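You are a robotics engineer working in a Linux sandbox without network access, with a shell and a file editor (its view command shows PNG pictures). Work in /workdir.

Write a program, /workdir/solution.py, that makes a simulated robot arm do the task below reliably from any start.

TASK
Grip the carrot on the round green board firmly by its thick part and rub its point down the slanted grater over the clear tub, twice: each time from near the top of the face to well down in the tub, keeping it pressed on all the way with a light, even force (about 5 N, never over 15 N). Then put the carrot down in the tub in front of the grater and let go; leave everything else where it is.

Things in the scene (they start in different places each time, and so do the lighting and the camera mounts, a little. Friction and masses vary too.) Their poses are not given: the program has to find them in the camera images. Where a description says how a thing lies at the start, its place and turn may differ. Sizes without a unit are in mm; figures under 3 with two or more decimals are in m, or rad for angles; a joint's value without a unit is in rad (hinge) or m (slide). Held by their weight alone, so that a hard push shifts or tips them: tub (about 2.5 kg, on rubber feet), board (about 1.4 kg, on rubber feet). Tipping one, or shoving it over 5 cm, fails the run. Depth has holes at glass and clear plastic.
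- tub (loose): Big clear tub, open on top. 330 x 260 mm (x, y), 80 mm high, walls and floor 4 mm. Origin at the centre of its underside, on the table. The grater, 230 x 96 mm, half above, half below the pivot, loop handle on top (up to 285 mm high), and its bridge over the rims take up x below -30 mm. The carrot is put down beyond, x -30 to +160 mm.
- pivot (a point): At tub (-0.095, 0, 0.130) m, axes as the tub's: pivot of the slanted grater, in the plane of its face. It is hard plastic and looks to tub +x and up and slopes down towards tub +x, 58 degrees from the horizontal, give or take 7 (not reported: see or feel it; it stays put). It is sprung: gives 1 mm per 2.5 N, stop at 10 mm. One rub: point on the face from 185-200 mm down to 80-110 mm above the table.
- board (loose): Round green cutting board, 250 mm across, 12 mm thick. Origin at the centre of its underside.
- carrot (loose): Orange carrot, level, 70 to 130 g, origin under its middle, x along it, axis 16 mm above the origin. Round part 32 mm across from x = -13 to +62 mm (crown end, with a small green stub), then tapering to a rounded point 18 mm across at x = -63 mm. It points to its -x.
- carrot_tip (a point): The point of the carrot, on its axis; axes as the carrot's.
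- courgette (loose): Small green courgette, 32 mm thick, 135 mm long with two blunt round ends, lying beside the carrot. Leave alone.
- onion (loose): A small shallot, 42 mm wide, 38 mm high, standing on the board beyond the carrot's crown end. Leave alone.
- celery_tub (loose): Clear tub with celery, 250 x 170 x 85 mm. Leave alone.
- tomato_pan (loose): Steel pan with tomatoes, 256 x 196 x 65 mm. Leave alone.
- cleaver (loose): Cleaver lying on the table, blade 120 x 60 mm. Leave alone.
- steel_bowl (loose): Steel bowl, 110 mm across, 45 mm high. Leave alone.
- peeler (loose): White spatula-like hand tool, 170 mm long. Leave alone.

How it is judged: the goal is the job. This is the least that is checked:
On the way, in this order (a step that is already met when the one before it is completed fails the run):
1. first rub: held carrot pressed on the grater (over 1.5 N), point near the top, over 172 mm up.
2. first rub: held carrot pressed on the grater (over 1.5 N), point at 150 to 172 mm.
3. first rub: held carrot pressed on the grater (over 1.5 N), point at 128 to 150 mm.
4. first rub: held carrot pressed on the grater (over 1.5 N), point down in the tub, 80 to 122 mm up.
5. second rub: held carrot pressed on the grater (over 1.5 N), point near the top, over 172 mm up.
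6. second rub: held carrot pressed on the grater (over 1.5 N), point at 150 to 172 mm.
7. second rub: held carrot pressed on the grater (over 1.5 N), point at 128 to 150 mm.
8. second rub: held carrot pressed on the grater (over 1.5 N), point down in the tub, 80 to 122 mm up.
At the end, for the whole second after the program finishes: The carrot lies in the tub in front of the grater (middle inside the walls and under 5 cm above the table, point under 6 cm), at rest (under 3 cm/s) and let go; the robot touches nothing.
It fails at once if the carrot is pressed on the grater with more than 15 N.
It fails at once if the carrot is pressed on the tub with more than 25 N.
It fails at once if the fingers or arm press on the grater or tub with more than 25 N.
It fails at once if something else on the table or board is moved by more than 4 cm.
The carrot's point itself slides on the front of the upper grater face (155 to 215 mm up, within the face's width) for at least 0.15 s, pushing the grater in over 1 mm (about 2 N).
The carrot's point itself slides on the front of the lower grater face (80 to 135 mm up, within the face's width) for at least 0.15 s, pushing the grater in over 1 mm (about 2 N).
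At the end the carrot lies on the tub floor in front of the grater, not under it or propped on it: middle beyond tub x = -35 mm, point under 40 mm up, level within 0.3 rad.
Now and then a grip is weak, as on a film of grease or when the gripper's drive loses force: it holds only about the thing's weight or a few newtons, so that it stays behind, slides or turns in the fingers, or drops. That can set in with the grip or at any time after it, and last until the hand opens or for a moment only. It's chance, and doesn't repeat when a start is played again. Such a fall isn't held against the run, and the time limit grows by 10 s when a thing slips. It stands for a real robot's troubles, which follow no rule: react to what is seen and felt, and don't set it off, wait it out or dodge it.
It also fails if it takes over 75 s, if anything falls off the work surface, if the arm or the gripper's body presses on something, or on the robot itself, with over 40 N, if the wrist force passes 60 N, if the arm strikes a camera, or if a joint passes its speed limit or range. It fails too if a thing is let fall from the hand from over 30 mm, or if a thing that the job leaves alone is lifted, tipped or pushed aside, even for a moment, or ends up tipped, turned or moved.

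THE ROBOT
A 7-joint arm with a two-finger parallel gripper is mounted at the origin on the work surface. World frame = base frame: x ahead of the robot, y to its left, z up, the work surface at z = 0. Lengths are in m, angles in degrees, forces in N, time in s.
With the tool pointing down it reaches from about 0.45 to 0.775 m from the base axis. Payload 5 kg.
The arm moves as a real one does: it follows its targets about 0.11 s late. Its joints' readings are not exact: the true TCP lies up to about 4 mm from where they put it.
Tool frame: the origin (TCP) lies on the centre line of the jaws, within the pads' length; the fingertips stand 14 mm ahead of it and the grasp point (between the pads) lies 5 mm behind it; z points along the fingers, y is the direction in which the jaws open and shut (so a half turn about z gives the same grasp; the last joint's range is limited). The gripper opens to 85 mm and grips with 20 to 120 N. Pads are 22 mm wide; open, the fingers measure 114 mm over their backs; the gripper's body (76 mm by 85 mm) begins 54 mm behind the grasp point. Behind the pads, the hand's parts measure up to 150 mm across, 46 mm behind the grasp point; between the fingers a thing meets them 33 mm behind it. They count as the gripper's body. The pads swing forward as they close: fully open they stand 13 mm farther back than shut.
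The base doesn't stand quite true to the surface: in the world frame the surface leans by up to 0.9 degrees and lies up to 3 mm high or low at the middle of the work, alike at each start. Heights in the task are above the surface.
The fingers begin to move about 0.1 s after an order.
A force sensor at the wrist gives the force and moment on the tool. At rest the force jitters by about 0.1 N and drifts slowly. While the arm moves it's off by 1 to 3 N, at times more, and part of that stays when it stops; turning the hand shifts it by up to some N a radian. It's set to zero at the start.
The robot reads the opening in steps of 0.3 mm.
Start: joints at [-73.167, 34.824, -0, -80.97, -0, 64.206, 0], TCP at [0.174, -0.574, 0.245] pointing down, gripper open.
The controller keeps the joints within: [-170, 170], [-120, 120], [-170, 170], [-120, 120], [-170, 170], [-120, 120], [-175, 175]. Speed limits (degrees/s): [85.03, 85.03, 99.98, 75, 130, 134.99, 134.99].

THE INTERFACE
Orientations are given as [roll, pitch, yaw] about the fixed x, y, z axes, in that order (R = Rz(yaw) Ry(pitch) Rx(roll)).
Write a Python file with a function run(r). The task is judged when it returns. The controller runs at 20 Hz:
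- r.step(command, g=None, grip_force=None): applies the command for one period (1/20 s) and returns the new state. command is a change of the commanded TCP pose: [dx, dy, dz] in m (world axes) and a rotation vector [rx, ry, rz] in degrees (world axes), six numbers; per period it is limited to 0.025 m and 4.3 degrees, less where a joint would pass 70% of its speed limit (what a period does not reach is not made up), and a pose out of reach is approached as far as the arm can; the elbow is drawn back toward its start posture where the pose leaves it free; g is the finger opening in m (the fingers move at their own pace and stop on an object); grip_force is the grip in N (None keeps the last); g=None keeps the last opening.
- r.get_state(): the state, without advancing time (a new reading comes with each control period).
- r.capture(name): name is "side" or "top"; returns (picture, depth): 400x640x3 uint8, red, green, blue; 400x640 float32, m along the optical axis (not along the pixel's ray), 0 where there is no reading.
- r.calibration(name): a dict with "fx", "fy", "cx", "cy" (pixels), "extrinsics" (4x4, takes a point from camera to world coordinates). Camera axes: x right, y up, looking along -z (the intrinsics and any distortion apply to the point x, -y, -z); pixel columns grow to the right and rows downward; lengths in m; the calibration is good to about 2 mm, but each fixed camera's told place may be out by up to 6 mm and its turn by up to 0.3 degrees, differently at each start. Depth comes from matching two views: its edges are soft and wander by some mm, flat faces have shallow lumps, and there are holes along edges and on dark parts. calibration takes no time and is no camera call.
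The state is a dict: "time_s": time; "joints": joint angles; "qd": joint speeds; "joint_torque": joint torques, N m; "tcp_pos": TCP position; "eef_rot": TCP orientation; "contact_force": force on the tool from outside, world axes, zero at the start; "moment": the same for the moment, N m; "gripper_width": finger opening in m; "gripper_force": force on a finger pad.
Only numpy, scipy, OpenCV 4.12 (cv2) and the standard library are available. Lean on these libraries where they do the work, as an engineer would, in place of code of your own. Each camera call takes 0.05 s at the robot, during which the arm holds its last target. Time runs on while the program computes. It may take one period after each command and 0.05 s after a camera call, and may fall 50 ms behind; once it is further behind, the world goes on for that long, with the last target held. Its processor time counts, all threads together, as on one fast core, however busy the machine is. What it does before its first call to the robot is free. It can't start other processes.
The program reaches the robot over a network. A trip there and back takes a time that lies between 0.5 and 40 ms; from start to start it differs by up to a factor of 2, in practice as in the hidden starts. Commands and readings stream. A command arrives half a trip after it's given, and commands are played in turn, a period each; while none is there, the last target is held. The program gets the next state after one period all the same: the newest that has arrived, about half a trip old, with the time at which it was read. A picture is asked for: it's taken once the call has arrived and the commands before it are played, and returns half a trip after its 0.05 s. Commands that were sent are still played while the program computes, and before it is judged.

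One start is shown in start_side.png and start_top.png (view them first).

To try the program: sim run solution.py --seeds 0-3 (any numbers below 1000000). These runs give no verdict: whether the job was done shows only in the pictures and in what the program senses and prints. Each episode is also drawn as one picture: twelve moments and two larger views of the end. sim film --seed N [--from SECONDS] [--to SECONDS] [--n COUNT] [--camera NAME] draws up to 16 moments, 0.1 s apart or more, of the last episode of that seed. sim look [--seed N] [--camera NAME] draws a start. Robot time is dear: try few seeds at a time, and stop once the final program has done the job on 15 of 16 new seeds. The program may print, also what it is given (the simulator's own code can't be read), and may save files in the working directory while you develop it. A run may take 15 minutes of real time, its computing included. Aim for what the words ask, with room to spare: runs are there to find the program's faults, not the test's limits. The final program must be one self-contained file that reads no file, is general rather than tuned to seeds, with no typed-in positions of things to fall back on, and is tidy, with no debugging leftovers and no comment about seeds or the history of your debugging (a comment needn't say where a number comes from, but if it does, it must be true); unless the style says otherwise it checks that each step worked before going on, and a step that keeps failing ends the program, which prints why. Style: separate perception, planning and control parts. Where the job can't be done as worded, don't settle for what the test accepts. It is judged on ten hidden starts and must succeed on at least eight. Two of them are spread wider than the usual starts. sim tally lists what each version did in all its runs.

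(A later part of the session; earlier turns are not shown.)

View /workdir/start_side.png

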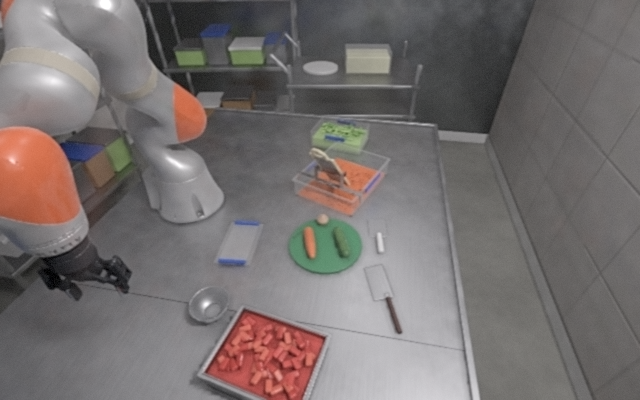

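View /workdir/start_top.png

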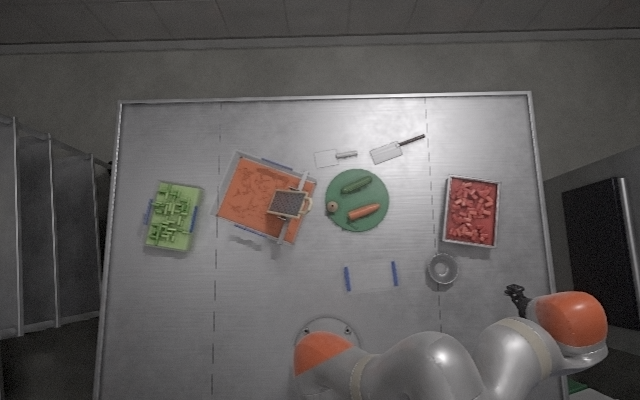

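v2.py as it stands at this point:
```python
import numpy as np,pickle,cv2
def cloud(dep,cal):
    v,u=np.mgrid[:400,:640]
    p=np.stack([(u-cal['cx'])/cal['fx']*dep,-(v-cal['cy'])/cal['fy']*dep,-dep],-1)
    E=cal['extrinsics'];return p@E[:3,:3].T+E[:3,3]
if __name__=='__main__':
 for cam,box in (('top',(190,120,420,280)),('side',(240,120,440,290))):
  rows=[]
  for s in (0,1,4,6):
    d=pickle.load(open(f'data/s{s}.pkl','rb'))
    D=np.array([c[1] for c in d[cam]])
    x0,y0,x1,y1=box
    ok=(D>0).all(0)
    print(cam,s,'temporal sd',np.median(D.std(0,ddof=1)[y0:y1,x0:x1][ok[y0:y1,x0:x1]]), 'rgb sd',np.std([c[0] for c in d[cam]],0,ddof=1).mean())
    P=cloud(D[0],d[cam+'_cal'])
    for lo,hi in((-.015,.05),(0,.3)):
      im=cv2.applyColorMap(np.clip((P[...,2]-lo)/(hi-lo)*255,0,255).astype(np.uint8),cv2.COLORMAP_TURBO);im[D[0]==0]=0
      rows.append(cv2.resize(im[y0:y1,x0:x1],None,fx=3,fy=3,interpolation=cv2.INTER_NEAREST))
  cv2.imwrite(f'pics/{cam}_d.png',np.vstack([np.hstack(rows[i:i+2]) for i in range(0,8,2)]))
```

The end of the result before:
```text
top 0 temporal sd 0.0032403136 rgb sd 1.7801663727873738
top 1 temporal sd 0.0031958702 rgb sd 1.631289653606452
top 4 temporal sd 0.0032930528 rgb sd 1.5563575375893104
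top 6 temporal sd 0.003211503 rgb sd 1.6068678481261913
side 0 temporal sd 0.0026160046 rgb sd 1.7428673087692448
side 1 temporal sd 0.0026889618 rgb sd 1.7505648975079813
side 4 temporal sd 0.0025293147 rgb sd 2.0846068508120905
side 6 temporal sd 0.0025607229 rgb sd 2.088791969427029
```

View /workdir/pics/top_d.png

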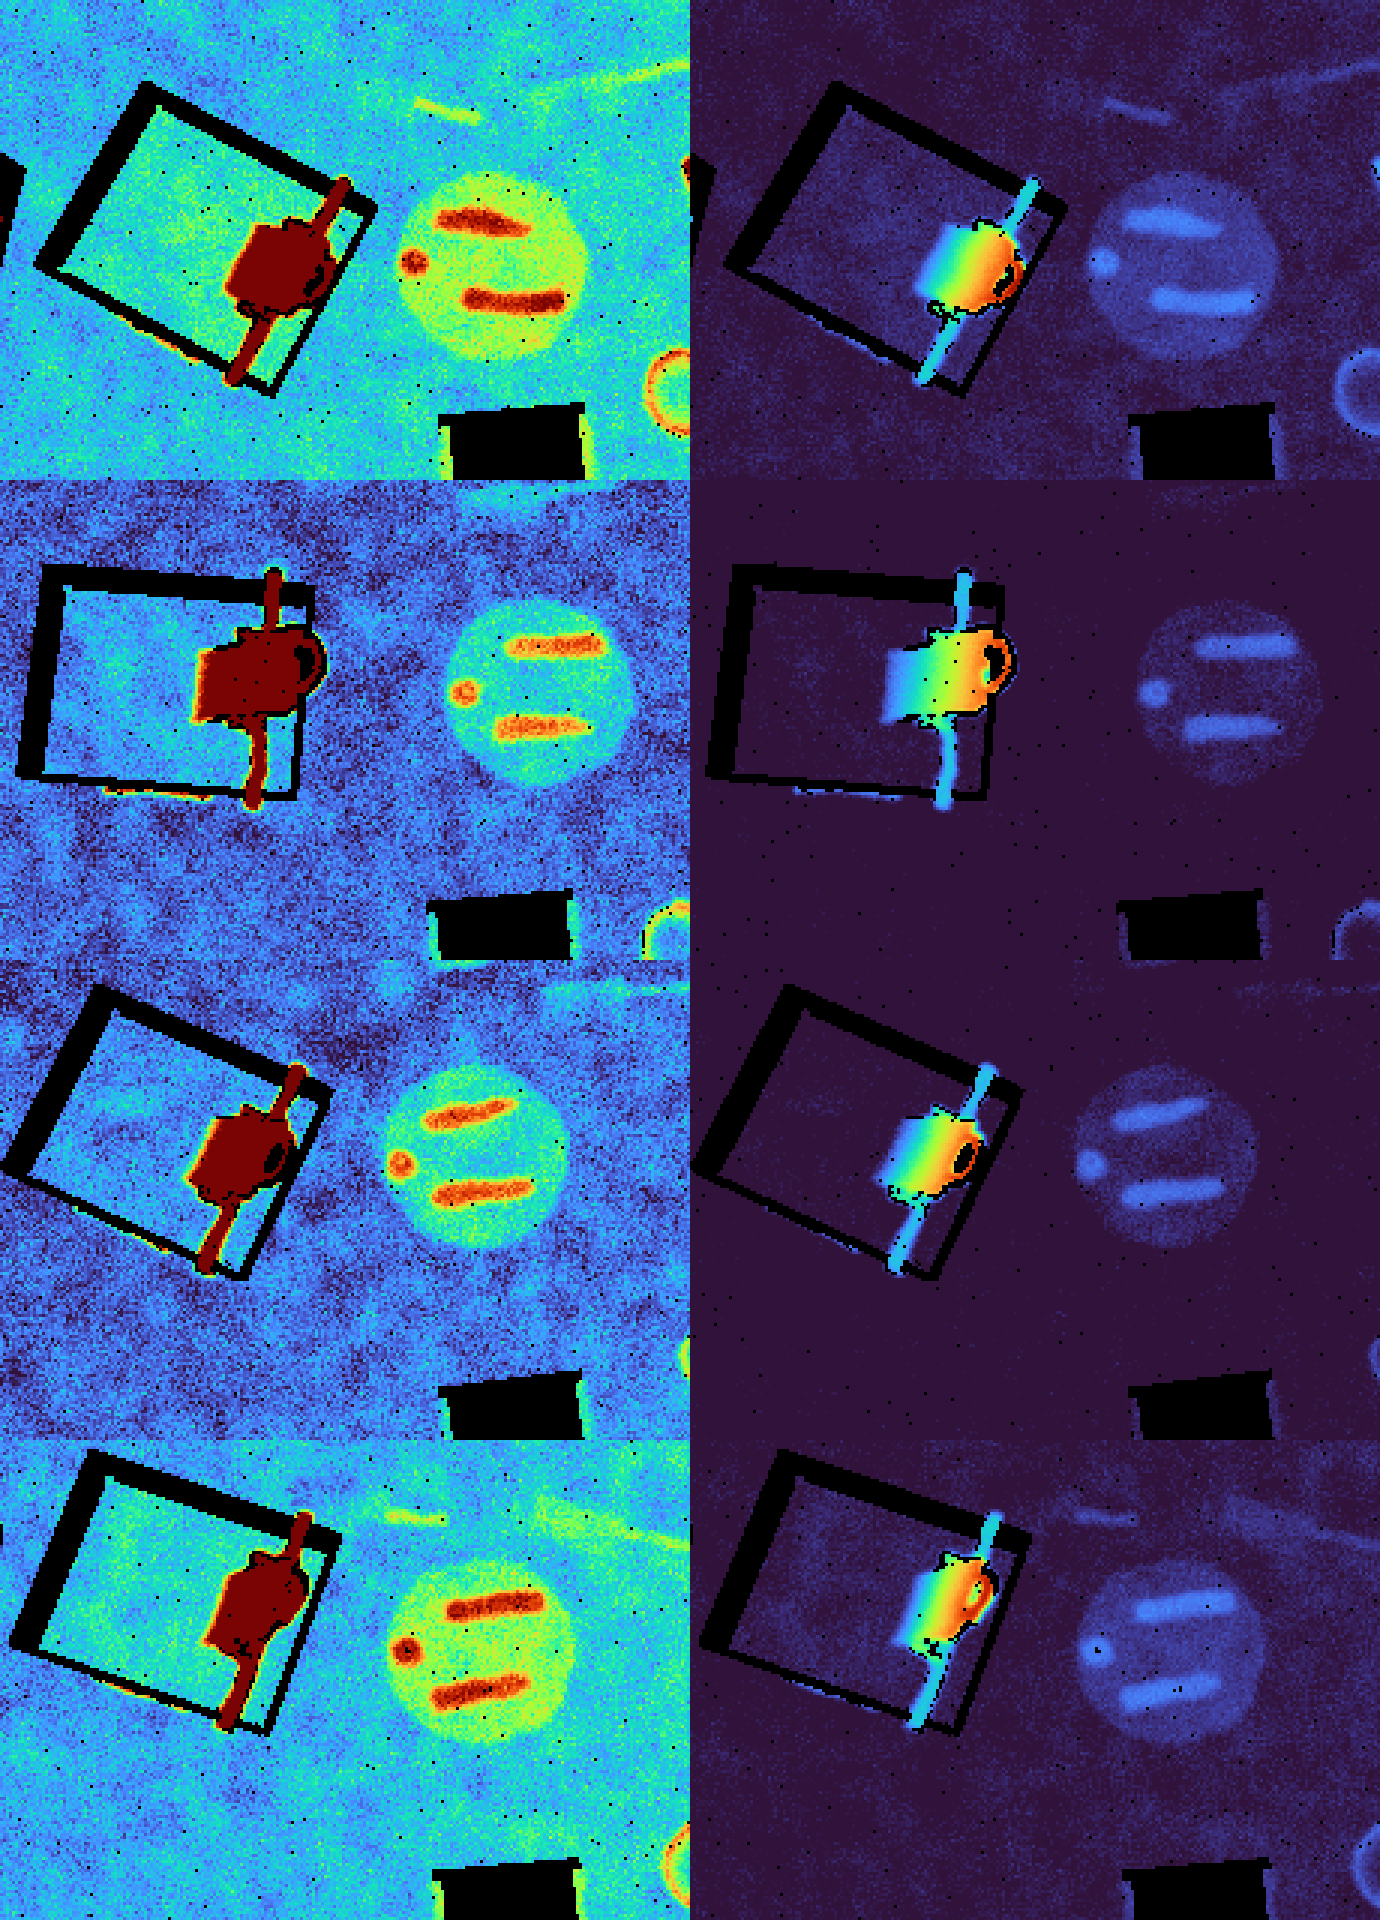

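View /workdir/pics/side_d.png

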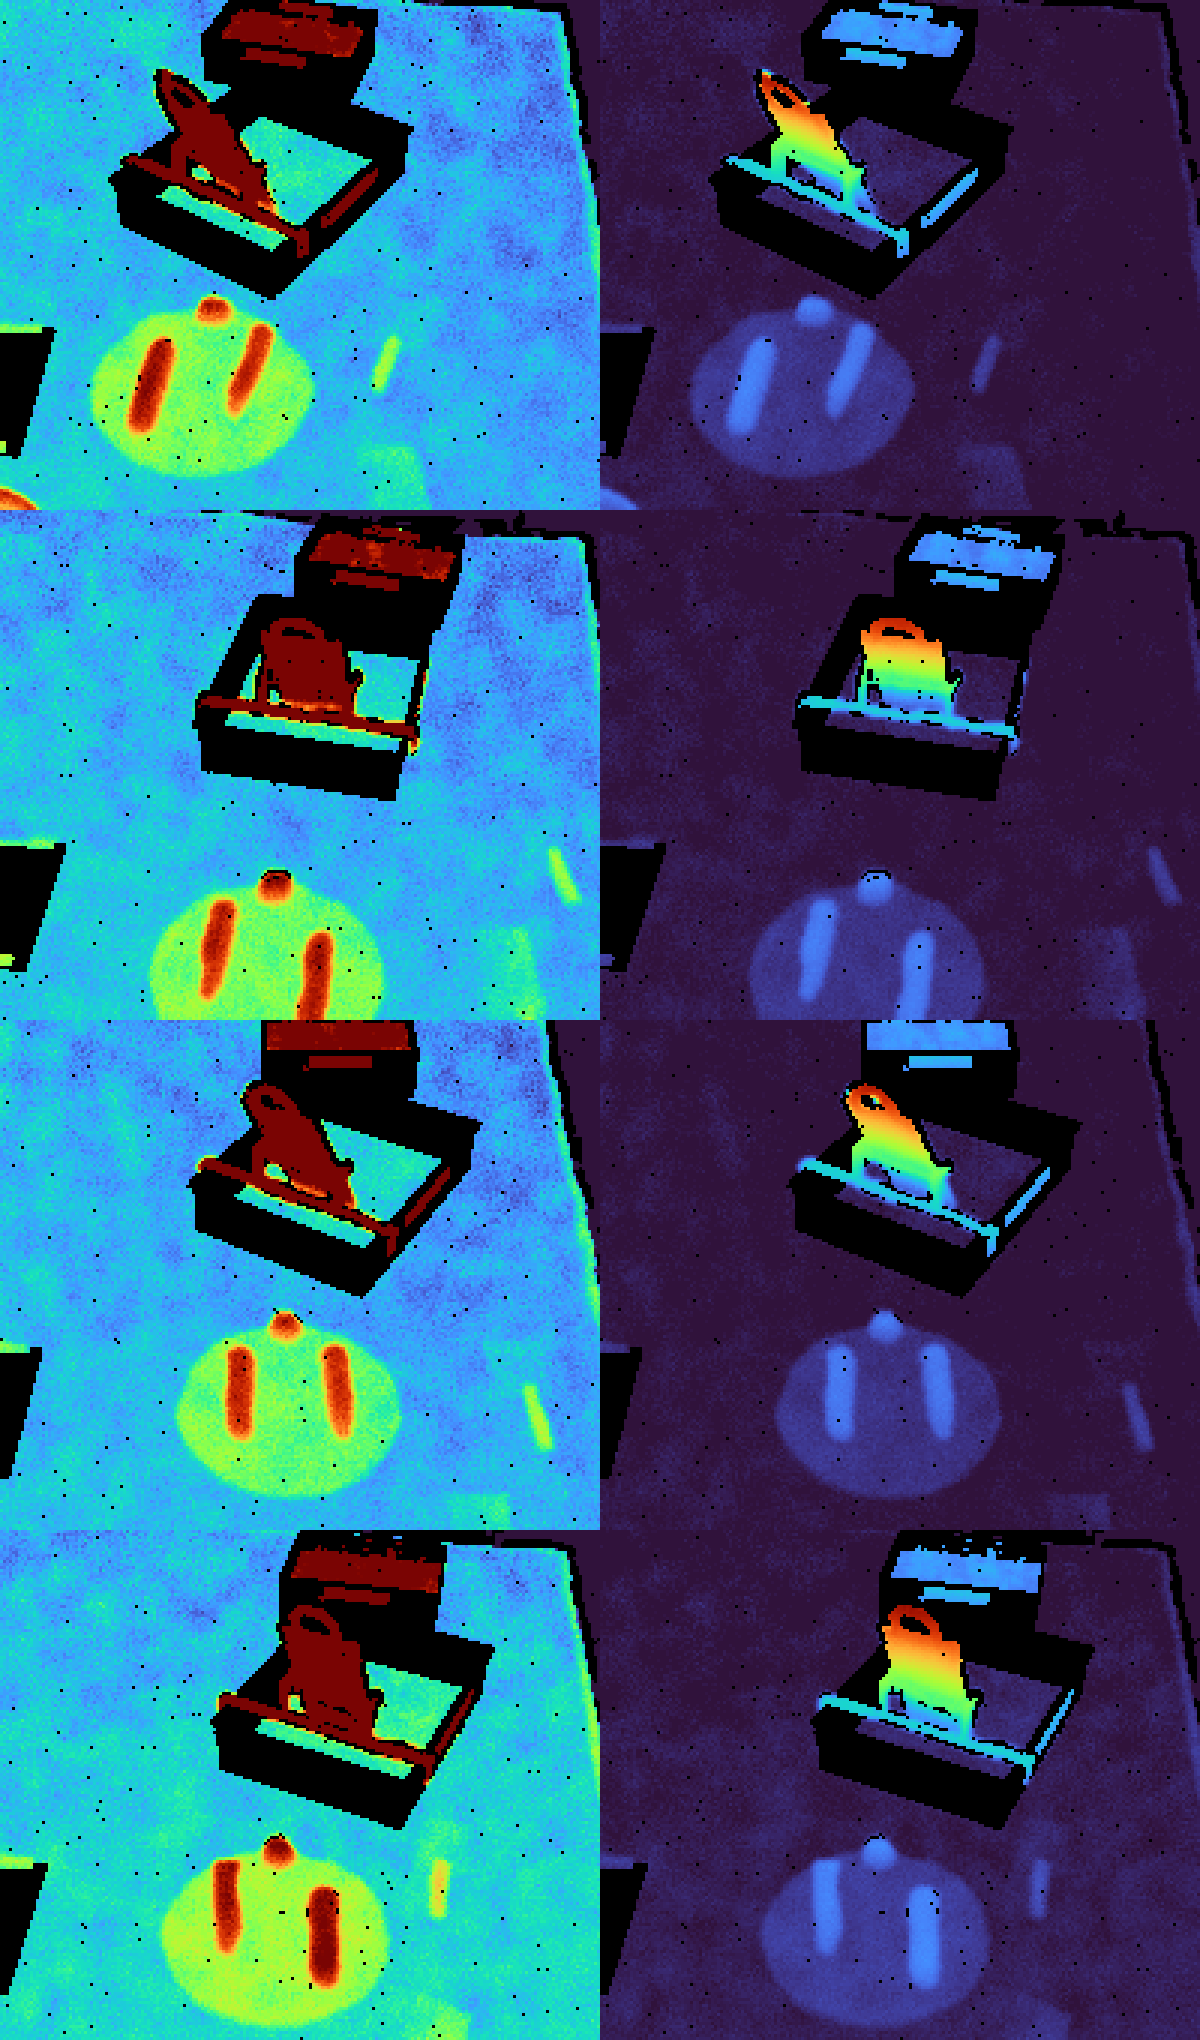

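```bash
cd /workdir; cat > v3.py <<'E'
import numpy as np,pickle,cv2
from v2 import cloud
np.set_printoptions(precision=4,suppress=True,linewidth=200)
ims=[]
for s in range(8):
  d=pickle.load(open(f'data/s{s}.pkl','rb'))
  for cam in('top','side'):
    D=np.array([c[1] for c in d[cam]]);n=(D>0).sum(0);dep=np.where(n>=2,D.sum(0)/np.maximum(n,1),np.nan)
    rgb=np.mean([c[0] for c in d[cam]],0).astype(np.float32)/255
    hsv=cv2.cvtColor(rgb,cv2.COLOR_RGB2HSV)
    P=cloud(dep,d[cam+'_cal'])
    m=(abs(P[...,2])<.03)&(P[...,0]>.25)&(P[...,0]<.85)&(abs(P[...,1])<.55)&(hsv[...,1]<.2)
    Q=P[m];A=np.c_[Q[:,0]-.55,Q[:,1],np.ones(len(Q))];k=np.ones(len(Q),bool)
    for t in(.012,.006,.004,.004):
        c=np.linalg.lstsq(A[k],Q[k,2],rcond=None)[0];k=abs(A@c-Q[:,2])<t
    h=P[...,2]-(c[0]*(P[...,0]-.55)+c[1]*P[...,1]+c[2])
    g=(hsv[...,0]>120)&(hsv[...,0]<170)&(hsv[...,1]>.2)&(h>.005)&(h<.02)&(P[...,0]>.3)&(abs(P[...,1])<.4)
    n,l,st,_=cv2.connectedComponentsWithStats(g.astype(np.uint8));g=l==1+st[1:,4].argmax()
    cc,rr=cv2.minEnclosingCircle(P[g][:,:2].astype(np.float32))
    o=((hsv[...,0]>8)&(hsv[...,0]<32))&(hsv[...,1]>.4)
    car=o&(np.hypot(P[...,0]-cc[0],P[...,1]-cc[1])<.12)&(h>.02)
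    fl=o&(h<.012)&(P[...,0]>.3)&(P[...,1]>0)
    red=((hsv[...,0]<30)|(hsv[...,0]>330))&(hsv[...,1]>.4)&(P[...,1]<-.28)&(h<.08)&(P[...,0]>.3)
    print(s,cam,'plane',np.degrees(c[:2]),round(c[2],4),'board',np.array(cc),round(rr,4),'h',np.median(h[g]).round(4),'floor',np.median(h[fl]).round(4),'hsv car',np.median(hsv[car],0),'fl',np.median(hsv[fl],0),'tom',np.median(hsv[red],0), 'board',np.median(hsv[g],0))
    if cam=='top': ims.append(cv2.resize(cv2.applyColorMap(np.clip((rgb[...,0]-rgb[...,1])/(rgb[...,0]+rgb[...,1]+.01)*700,0,255).astype(np.uint8),cv2.COLORMAP_TURBO)[120:280,190:420],None,fx=3,fy=3,interpolation=0))
cv2.imwrite('pics/o.png',np.vstack([np.hstack(ims[i:i+2]) for i in range(0,8,2)]))
E
python3 v3.py
```

View /workdir/pics/o.png

```text
0 top plane [-0.2177 -0.2887] 0.0028 board [ 0.5146 -0.1396] 0.1249 h 0.0122 floor 0.0055 hsv car [20.0821  0.4984  0.4377] fl [16.3636  0.5452  0.5794] tom [2.8681 0.5753 0.402 ] board [141.9847   0.3615   0.3402]
0 side plane [-0.3745 -0.1775] 0.001 board [ 0.5575 -0.1637] 0.1084 h 0.0124 floor 0.0062 hsv car [17.6978  0.4794  0.5167] fl [15.0877  0.4703  0.7078] tom [2.3346 0.5311 0.4627] board [141.1765   0.2506   0.4529]
1 top plane [-0.0857 -0.0417] -0.0072 board [ 0.5937 -0.2099] 0.1254 h 0.0117 floor 0.0058 hsv car [20.3425  0.4964  0.6471] fl [16.9565  0.5525  0.7088] tom [3.3437 0.5717 0.5039] board [140.3773   0.3347   0.4578]
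1 side plane [-0.2103 -0.2925] 0.001 board [ 0.5962 -0.2215] 0.125 h 0.0121 floor 0.0057 hsv car [18.6485  0.4954  0.6686] fl [15.8301  0.5068  0.7392] tom [2.5365 0.5435 0.5373] board [141.2658   0.3131   0.5049]
2 top plane [-0.1237 -0.2164] 0.0049 board [ 0.5224 -0.1603] 0.1261 h 0.0125 floor 0.0062 hsv car [19.6479  0.5152  0.5039] fl [15.8385  0.5184  0.6147] tom [3.2195 0.5981 0.3922] board [139.6946   0.3696   0.3441]
2 side plane [ 0.159  -0.1694] 0.0031 board [ 0.5253 -0.1602] 0.1225 h 0.0122 floor 0.0052 hsv car [19.0909  0.4587  0.5608] fl [15.092   0.4622  0.6804] tom [2.3426 0.5597 0.4314] board [142.1052   0.2854   0.4373]
3 top plane [-0.1766 -0.5277] 0.0066 board [ 0.4948 -0.183 ] 0.1244 h 0.0121 floor 0.0053 hsv car [20.5489  0.52    0.5564] fl [16.2117  0.5192  0.6627] tom [3.1461 0.5451 0.4392] board [140.9302   0.3577   0.3637]
3 side plane [-0.0909 -0.4842] -0.0005 board [ 0.4998 -0.176 ] 0.1253 h 0.0122 floor 0.006 hsv car [17.8916  0.471   0.6686] fl [15.45    0.5057  0.7676] tom [2.2086 0.5337 0.5333] board [141.8182   0.3436   0.4529]
4 top plane [-0.188  -0.2229] -0.0062 board [ 0.6191 -0.1273] 0.1241 h 0.0124 floor 0.0043 hsv car [18.8826  0.4673  0.5373] fl [16.4051  0.5229  0.6686] tom [2.9464 0.566  0.4216] board [141.2727   0.3162   0.3647]
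4 side plane [-0.2508 -0.2345] 0.0003 board [ 0.62   -0.1307] 0.1256 h 0.0124 floor -0.6807 hsv car [18.2716  0.4988  0.4216] fl [20.8474  0.4532  0.2637] tom [1.6484 0.5254 0.3363] board [142.3404   0.3407   0.2775]
5 top plane [-0.104  -0.2867] -0.0004 board [ 0.5124 -0.2416] 0.1249 h 0.0118 floor 0.0051 hsv car [20.625   0.5051  0.5353] fl [16.4912  0.5493  0.6186] tom [3.3566 0.5822 0.4314] board [140.6757   0.3622   0.3686]
5 side plane [ 0.0299 -0.1684] 0.0028 board [ 0.4644 -0.3167] 0.0357 h 0.0118 floor 0.0064 hsv car [18.233   0.4982  0.5696] fl [15.2616  0.4654  0.7147] tom [2.4545 0.5271 0.4902] board [141.7241   0.2095   0.5255]
6 top plane [-0.0315 -0.46  ] 0.0018 board [ 0.6068 -0.1352] 0.1228 h 0.0117 floor 0.0055 hsv car [18.5636  0.4562  0.602 ] fl [16.1468  0.5251  0.6461] tom [2.7569 0.5057 0.4225] board [137.2662   0.2862   0.4059]
6 side plane [ 0.0853 -0.3075] 0.0043 board [ 0.6076 -0.1292] 0.1265 h 0.0121 floor 0.0061 hsv car [18.5754  0.5072  0.5108] fl [15.7895  0.5375  0.5402] tom [2.1212 0.5682 0.3441] board [143.3557   0.3939   0.3225]
7 top plane [ 0.0623 -0.3277] 0.001 board [ 0.57   -0.2104] 0.1258 h 0.0126 floor 0.0059 hsv car [19.298   0.5024  0.6039] fl [15.5555  0.5174  0.6716] tom [2.6332 0.5545 0.4833] board [141.4569   0.3333   0.4353]
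7 side plane [-0.1349 -0.2955] 0.0041 board [ 0.5676 -0.2057] 0.1261 h 0.0121 floor 0.0063 hsv car [18.6419  0.4499  0.7407] fl [16.7089  0.5146  0.7343] tom [2.5301 0.5372 0.5735] board [142.268    0.3494   0.5108]
```

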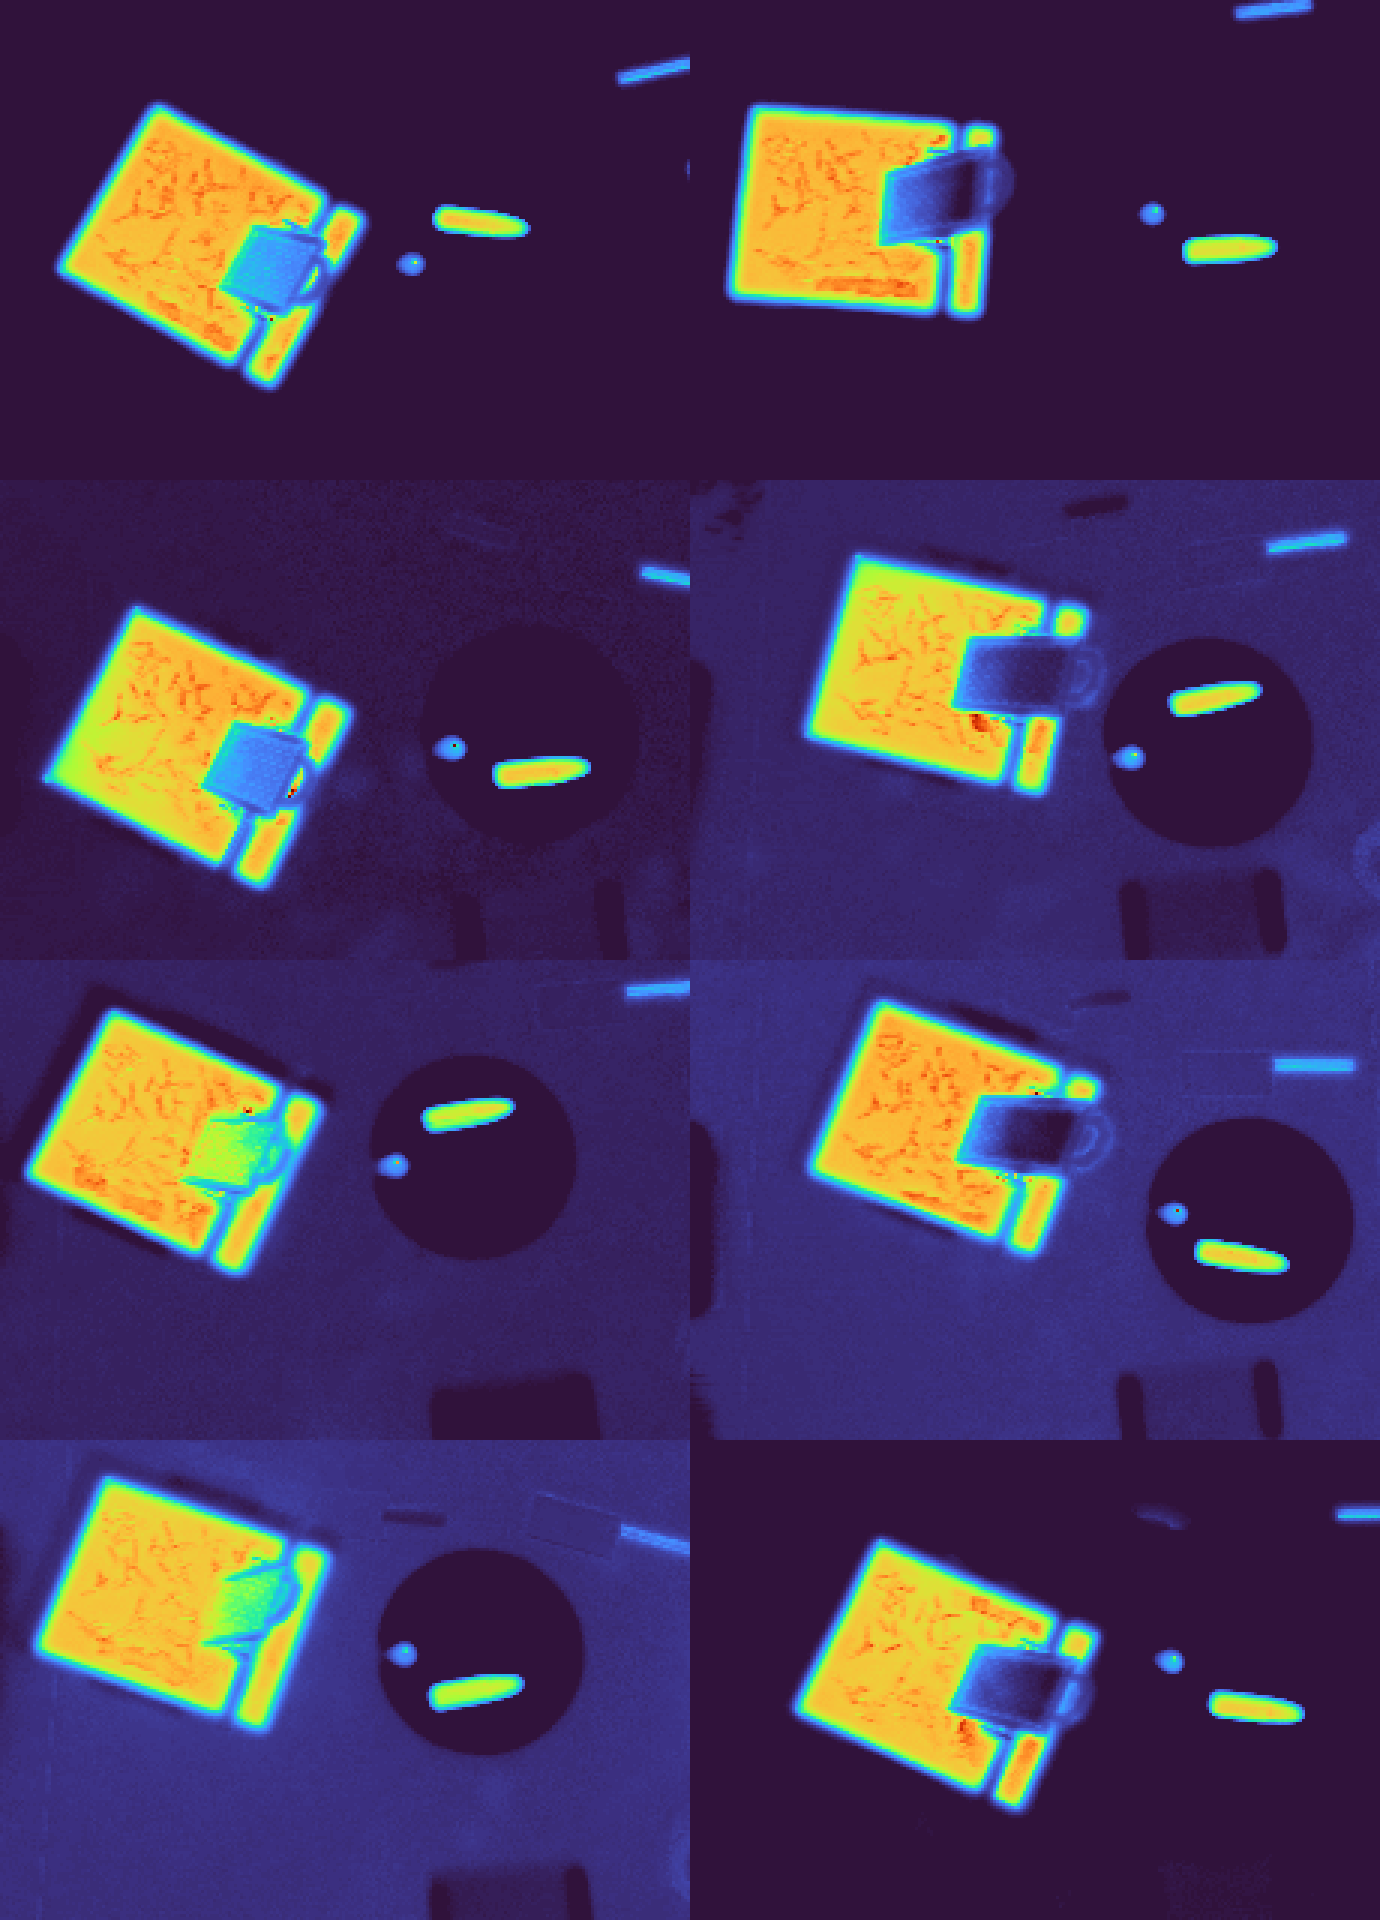

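```bash
cd /workdir; cat > p1.py <<'E'
"""Grate a carrot: pick it off the board, rub it twice down the grater, lay it in the tub.

Perception turns pictures into poses, planning turns poses into tool targets,
control moves the arm and feels for contact, and the job strings them together.
Lengths are in m, forces in N, angles in rad unless they say otherwise.
"""
from dataclasses import dataclass

import cv2
import numpy as np
from scipy.optimize import least_squares
from scipy.spatial.transform import Rotation

cv2.setNumThreads(1)

UP = np.array([0.0, 0.0, 1.0])

# Sizes of the things, each in its own frame.
CARROT_RADIUS, POINT_RADIUS = 0.016, 0.009
POINT_X, TAPER_X, CROWN_X = -0.063, -0.013, 0.062
BOARD_RADIUS, BOARD_TOP = 0.125, 0.012
TUB_INSIDE = np.array([0.161, 0.126])  # half sizes between the walls
TUB_FLOOR = 0.004
PIVOT = np.array([-0.095, 0.0, 0.130])
SLOPE_RANGE = np.radians([51.0, 65.0])
GRATER_FOOT_X, GRATER_TOP = -0.030, 0.285


class Failure(Exception):
    """A step did not work."""


def heading(yaw):
    return np.array([np.cos(yaw), np.sin(yaw), 0.0])


def unit(v):
    return v / np.linalg.norm(v)


# ---------------------------------------------------------------- perception

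@dataclass
class Carrot:
    middle: np.ndarray  # on the axis, at carrot x = 0
    axis: np.ndarray    # from the point towards the crown

    def at(self, x):
        return self.middle + x * self.axis


@dataclass
class Tub:
    origin: np.ndarray
    axes: np.ndarray    # columns: the tub's x, y, z in the world
    slope: float = 0.0  # of the grater's face

    def to_world(self, p):
        return self.origin + self.axes @ p

    def to_local(self, p):
        return (p - self.origin) @ self.axes


def plane_z(plane, p):
    return plane[0] * p[..., 0] + plane[1] * p[..., 1] + plane[2]


def fit_linear(a, b, gates):
    """Least squares for a @ c = b, dropping the rows outside each gate in turn."""
    c = np.linalg.lstsq(a, b, rcond=None)[0]
    for gate in gates:
        keep = np.abs(a @ c - b) < gate
        c = np.linalg.lstsq(a[keep], b[keep], rcond=None)[0]
    return c


def blobs(mask, min_area):
    """The connected parts of a mask, largest first."""
    _, labels, stats, _ = cv2.connectedComponentsWithStats(mask.astype(np.uint8))
    areas = stats[1:, cv2.CC_STAT_AREA]
    return [labels == i + 1 for i in np.argsort(-areas) if areas[i] >= min_area]


class View:
    """Frames of one camera, averaged: a world point and a colour class for each pixel."""

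    def __init__(self, frames, cal):
        rgb = sum(f[0].astype(np.float32) for f in frames) / (255.0 * len(frames))
        count = sum((f[1] > 0).astype(np.float32) for f in frames)
        depth = sum(f[1] for f in frames) / np.where(count > 0, count, np.nan)
        pose = np.asarray(cal["extrinsics"], np.float32)
        u = (np.arange(depth.shape[1], dtype=np.float32) - cal["cx"]) / cal["fx"]
        v = (np.arange(depth.shape[0], dtype=np.float32) - cal["cy"]) / cal["fy"]
        self.rays = u[None, :, None] * pose[:3, 0] - v[:, None, None] * pose[:3, 1] - pose[:3, 2]
        self.eye = pose[:3, 3].copy()
        self.points = self.eye + self.rays * depth[..., None]
        hue, saturation, _ = cv2.split(cv2.cvtColor(rgb, cv2.COLOR_RGB2HSV))
        redness = (rgb[..., 0] - rgb[..., 1]) / (rgb[..., 0] + rgb[..., 1] + 0.01)
        self.orange = (hue > 9) & (hue < 40) & (redness > 0.12)
        self.green = (hue > 115) & (hue < 175) & (saturation > 0.15)
        self.grey = saturation < 0.2

    def shift(self, offset):
        self.eye += offset
        self.points += offset

    def heights(self, plane):
        return self.points[..., 2] - plane_z(plane, self.points)

    def cast(self, mask, plane, height):
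        """Where the rays of the masked pixels meet a level at some height above the plane."""
        rays = self.rays[mask]
        normal = np.array([-plane[0], -plane[1], 1.0])
        return self.eye + rays * ((plane[2] + height - self.eye @ normal) / (rays @ normal))[:, None]


def in_reach(p):
    return (p[..., 0] > 0.2) & (np.hypot(p[..., 0], p[..., 1]) < 0.95)


def find_table(view):
    """The work surface as (a, b, c) in z = a x + b y + c."""
    p = view.points[::3, ::3]
    p = p[view.grey[::3, ::3] & in_reach(p) & (np.abs(p[..., 2]) < 0.03)].astype(float)
    if len(p) < 500:
        raise Failure("the table is not seen")
    return fit_linear(np.c_[p[:, :2], np.ones(len(p))], p[:, 2], (0.012, 0.006, 0.004))


def find_board(top, table):
    """The centre of the round green board."""
    height = top.heights(table)
    for blob in blobs(top.green & in_reach(top.points) & (np.abs(height - BOARD_TOP) < 0.01), 800):
        centre, radius = cv2.minEnclosingCircle(top.cast(blob, table, BOARD_TOP)[:, :2].astype(np.float32))
        if abs(radius - BOARD_RADIUS) < 0.02:
            return np.array(centre)
    raise Failure("the board is not seen")


def find_tub(top, table):
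    """The tub from its orange floor, its +x away from the grater."""
    height = top.heights(table)
    floor = top.orange & ~(height > 0.02) & ~(height < -0.02)
    bridged = cv2.morphologyEx(floor.astype(np.uint8), cv2.MORPH_CLOSE, np.ones((15, 15), np.uint8))
    for blob in blobs(bridged, 2000):
        outline = top.cast(blob & floor, table, TUB_FLOOR)[:, :2].astype(np.float32)
        centre, size, angle = cv2.minAreaRect(outline)
        if np.abs(np.sort(size)[::-1] - 2 * TUB_INSIDE).max() < 0.035:
            break
    else:
        raise Failure("the tub is not seen")
    origin = np.array([*centre, plane_z(table, np.array(centre))])
    z = unit(np.array([-table[0], -table[1], 1.0]))
    y = unit(np.cross(z, heading(np.radians(angle if size[0] > size[1] else angle + 90))))
    tub = Tub(origin, np.column_stack([np.cross(y, z), y, z]))

    p = tub.to_local(top.points[(height > 0.07) & (height < 0.21)])
    p = p[(np.abs(p[:, 0]) < 0.2) & (np.abs(p[:, 1]) < 0.03)]
    if len(p) < 60:
        raise Failure("the grater is not seen")
    if np.median(p[:, 0]) > 0:
        tub.axes[:, :2] *= -1
        p[:, :2] *= -1
    run, _ = fit_linear(np.c_[p[:, 2], np.ones(len(p))], p[:, 0], (0.015, 0.006))
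    tub.slope = float(np.clip(np.arctan2(1.0, -run), *SLOPE_RANGE))
    return tub


def carrot_distance(points, carrot):
    """Signed distance of points from the carrot's skin."""
    d = points - carrot.middle
    x = d @ carrot.axis
    across = np.linalg.norm(d - x[:, None] * carrot.axis, axis=1)
    nose = POINT_X + POINT_RADIUS
    side = across - np.interp(x, [nose, TAPER_X], [POINT_RADIUS, CARROT_RADIUS])
    return np.where(x < nose, np.hypot(x - nose, across) - POINT_RADIUS, np.maximum(side, x - CROWN_X))


def fit_lying_carrot(points):
    """The level carrot that best fits the points, and the rms distance that is left."""
    centre = points.mean(axis=0)
    line = np.linalg.svd(points[:, :2] - centre[:2], full_matrices=False)[2][0]
    fits = [least_squares(lambda q: carrot_distance(points, Carrot(q[:3], heading(q[3]))),
                          [*(centre - 0.008 * UP), np.arctan2(way * line[1], way * line[0])],
                          x_scale=[1, 1, 1, 20], loss="soft_l1", f_scale=0.003, max_nfev=15)
            for way in (1, -1)]
    best = min(fits, key=lambda fit: fit.cost)
    fit_lying_carrot.ratio = max(f.cost for f in fits) / best.cost
    return Carrot(best.x[:3], heading(best.x[3])), np.sqrt(np.mean(best.fun ** 2))
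E
cat > t1.py <<'E'
from p1 import *
import pickle,time
np.set_printoptions(precision=4,suppress=True,linewidth=200)
for s in range(8):
    d=pickle.load(open(f'data/s{s}.pkl','rb'))
    t=time.time();V={c:View(d[c],d[c+'_cal']) for c in('top','side')};t1=time.time()-t
    T={c:find_table(V[c]) for c in V}
    b=find_board(V['top'],T['top']);tub=find_tub(V['top'],T['top'])
    print(s,t1,time.time()-t,'board',b,'tub',tub.origin,np.degrees(np.arctan2(tub.axes[1,0],tub.axes[0,0])).round(1),'slope',np.degrees(tub.slope).round(1))
    n=np.array([np.sin(tub.slope),0,np.cos(tub.slope)])
    p=tub.to_local(V['top'].points.reshape(-1,3));e=(p-PIVOT)@n;m=(abs(e)<.012)&(abs(p[:,1])<.08)&(p[:,2]>.15)&(p[:,2]<.21)
    print('   face off',np.median(e[m]).round(4),np.percentile(p[m,1],[1,99]))
    for c in V:
        v=V[c];h=v.heights(T[c])
        m=blobs(v.orange&(h>.024)&(np.linalg.norm(v.points[...,:2]-b,axis=2)<.14),30)[0]
        t=time.time();car,rms=fit_lying_carrot(v.points[m].astype(float))
        print('   ',c,m.sum(),car.middle[:2],(car.middle[2]-plane_z(T[c],car.middle)).round(4),np.degrees(np.arctan2(car.axis[1],car.axis[0])).round(1),rms.round(4),round(fit_lying_carrot.ratio,2),round(time.time()-t,3),end=' ')
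        m=blobs(v.orange&~(np.linalg.norm(v.points[...,:2]-b,axis=2)>.14)&(h>0),30)[0]
        q=v.cast(m,T[c],.028)[:,:2];c0=q.mean(0);a=np.linalg.svd(q-c0,full_matrices=False)[2][0];a*=np.sign(a[1]);x=(q-c0)@a
        print('sil',c0+a*(x.max()+x.min())/2,np.degrees(np.arctan2(a[1],a[0])).round(1),np.ptp(x).round(4),'skew',(np.mean(x**3)/x.std()**3).round(3))
E
python3 t1.py
```

```text
0 0.0206143856048584 0.032793283462524414 board [ 0.5143 -0.1388] tub [0.5396 0.2252 0.0016] 62.4 slope 62.5
   face off -0.0023 [-0.0487  0.0456]
    top 194 [ 0.5645 -0.1301] 0.0259 81.8 0.0018 1.6 0.006 sil [ 0.5661 -0.1237] 82.8 0.1142 skew -0.061
    side 207 [ 0.5631 -0.1276] 0.0277 84.2 0.0015 1.89 0.007 sil [ 0.5659 -0.1211] 84.0 0.1272 skew 0.032
1 0.023118019104003906 0.031199932098388672 board [ 0.5931 -0.2101] tub [ 0.5871  0.2671 -0.0073] 86.5 slope 55.6
   face off -0.0036 [-0.0477  0.0462]
    top 196 [ 0.5413 -0.2142] 0.0259 93.0 0.0018 1.46 0.007 sil [ 0.5401 -0.2074] 94.1 0.1097 skew -0.081
    side 225 [ 0.5374 -0.2167] 0.0279 95.2 0.0011 3.66 0.007 sil [ 0.5415 -0.2145] 94.6 0.1256 skew 0.039
2 0.01619124412536621 0.02424931526184082 board [ 0.521  -0.1577] tub [0.5077 0.27   0.004 ] 64.0 slope 59.7
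   face off -0.002 [-0.0501  0.0449]
    top 209 [ 0.4694 -0.1617] 0.0283 97.7 0.0019 2.35 0.007 sil [ 0.4701 -0.1707] 95.8 0.1147 skew -0.051
    side 222 [ 0.4758 -0.177 ] 0.0265 95.4 0.0012 3.49 0.006 sil [ 0.4748 -0.1652] 97.2 0.1248 skew 0.025
3 0.020483016967773438 0.028500080108642578 board [ 0.4956 -0.1826] tub [0.5833 0.1616 0.005 ] 77.3 slope 52.6
   face off -0.0007 [-0.0477  0.0446]
    top 182 [ 0.5565 -0.1968] 0.0261 105.1 0.0017 1.33 0.006 sil [ 0.5512 -0.1891] 102.0 0.1091 skew -0.093
    side 238 [ 0.5579 -0.1933] 0.0271 102.6 0.0016 2.36 0.006 sil [ 0.5553 -0.1804] 101.6 0.1287 skew 0.021
4 0.013480663299560547 0.021452903747558594 board [ 0.6184 -0.1277] tub [ 0.6532  0.2701 -0.0076] 63.8 slope 59.9
   face off -0.0044 [-0.0494  0.0468]
    top 177 [ 0.6709 -0.1227] 0.0283 102.2 0.0022 1.19 0.007 sil [ 0.6732 -0.1227] 98.1 0.1093 skew -0.091
    side 228 [ 0.6736 -0.1252] 0.0276 97.8 0.0011 5.45 0.007 sil [ 0.6732 -0.1207] 99.3 0.1277 skew 0.032
5 0.013682365417480469 0.021379709243774414 board [ 0.5119 -0.2414] tub [ 0.6421  0.1479 -0.0012] 69.1 slope 53.4
   face off -0.0024 [-0.0447  0.0435]
    top 194 [ 0.4622 -0.2183] 0.0265 -97.1 0.0022 1.34 0.006 sil [ 0.4605 -0.2248] 80.4 0.1108 skew -0.065
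    side 251 [ 0.4579 -0.2241] 0.0294 82.5 0.0012 2.79 0.007 sil [ 0.4608 -0.2239] 81.2 0.1237 skew 0.006
6 0.013952016830444336 0.022070884704589844 board [ 0.6038 -0.1356] tub [ 0.6631  0.2561 -0.0003] 71.6 slope 64.7
   face off -0.0023 [-0.0534  0.0461]
    top 188 [ 0.5446 -0.123 ] 0.0272 104.0 0.0021 1.75 0.007 sil [ 0.5491 -0.127 ] 101.1 0.1104 skew -0.094
    side 210 [ 0.5466 -0.1208] 0.0273 102.2 0.0012 3.95 0.006 sil [ 0.5481 -0.1146] 101.8 0.1295 skew 0.049
7 0.015755176544189453 0.024194717407226562 board [ 0.5697 -0.2093] tub [ 0.5577  0.1865 -0.0001] 67.9 slope 54.1
   face off -0.0014 [-0.0483  0.0431]
    top 200 [ 0.5185 -0.2036] 0.0273 -93.9 0.0019 1.22 0.007 sil [ 0.5176 -0.2147] 84.1 0.1091 skew -0.056
    side 246 [ 0.514 -0.212] 0.0285 87.2 0.0011 4.84 0.007 sil [ 0.5149 -0.2101] 85.1 0.1249 skew 0.005
```

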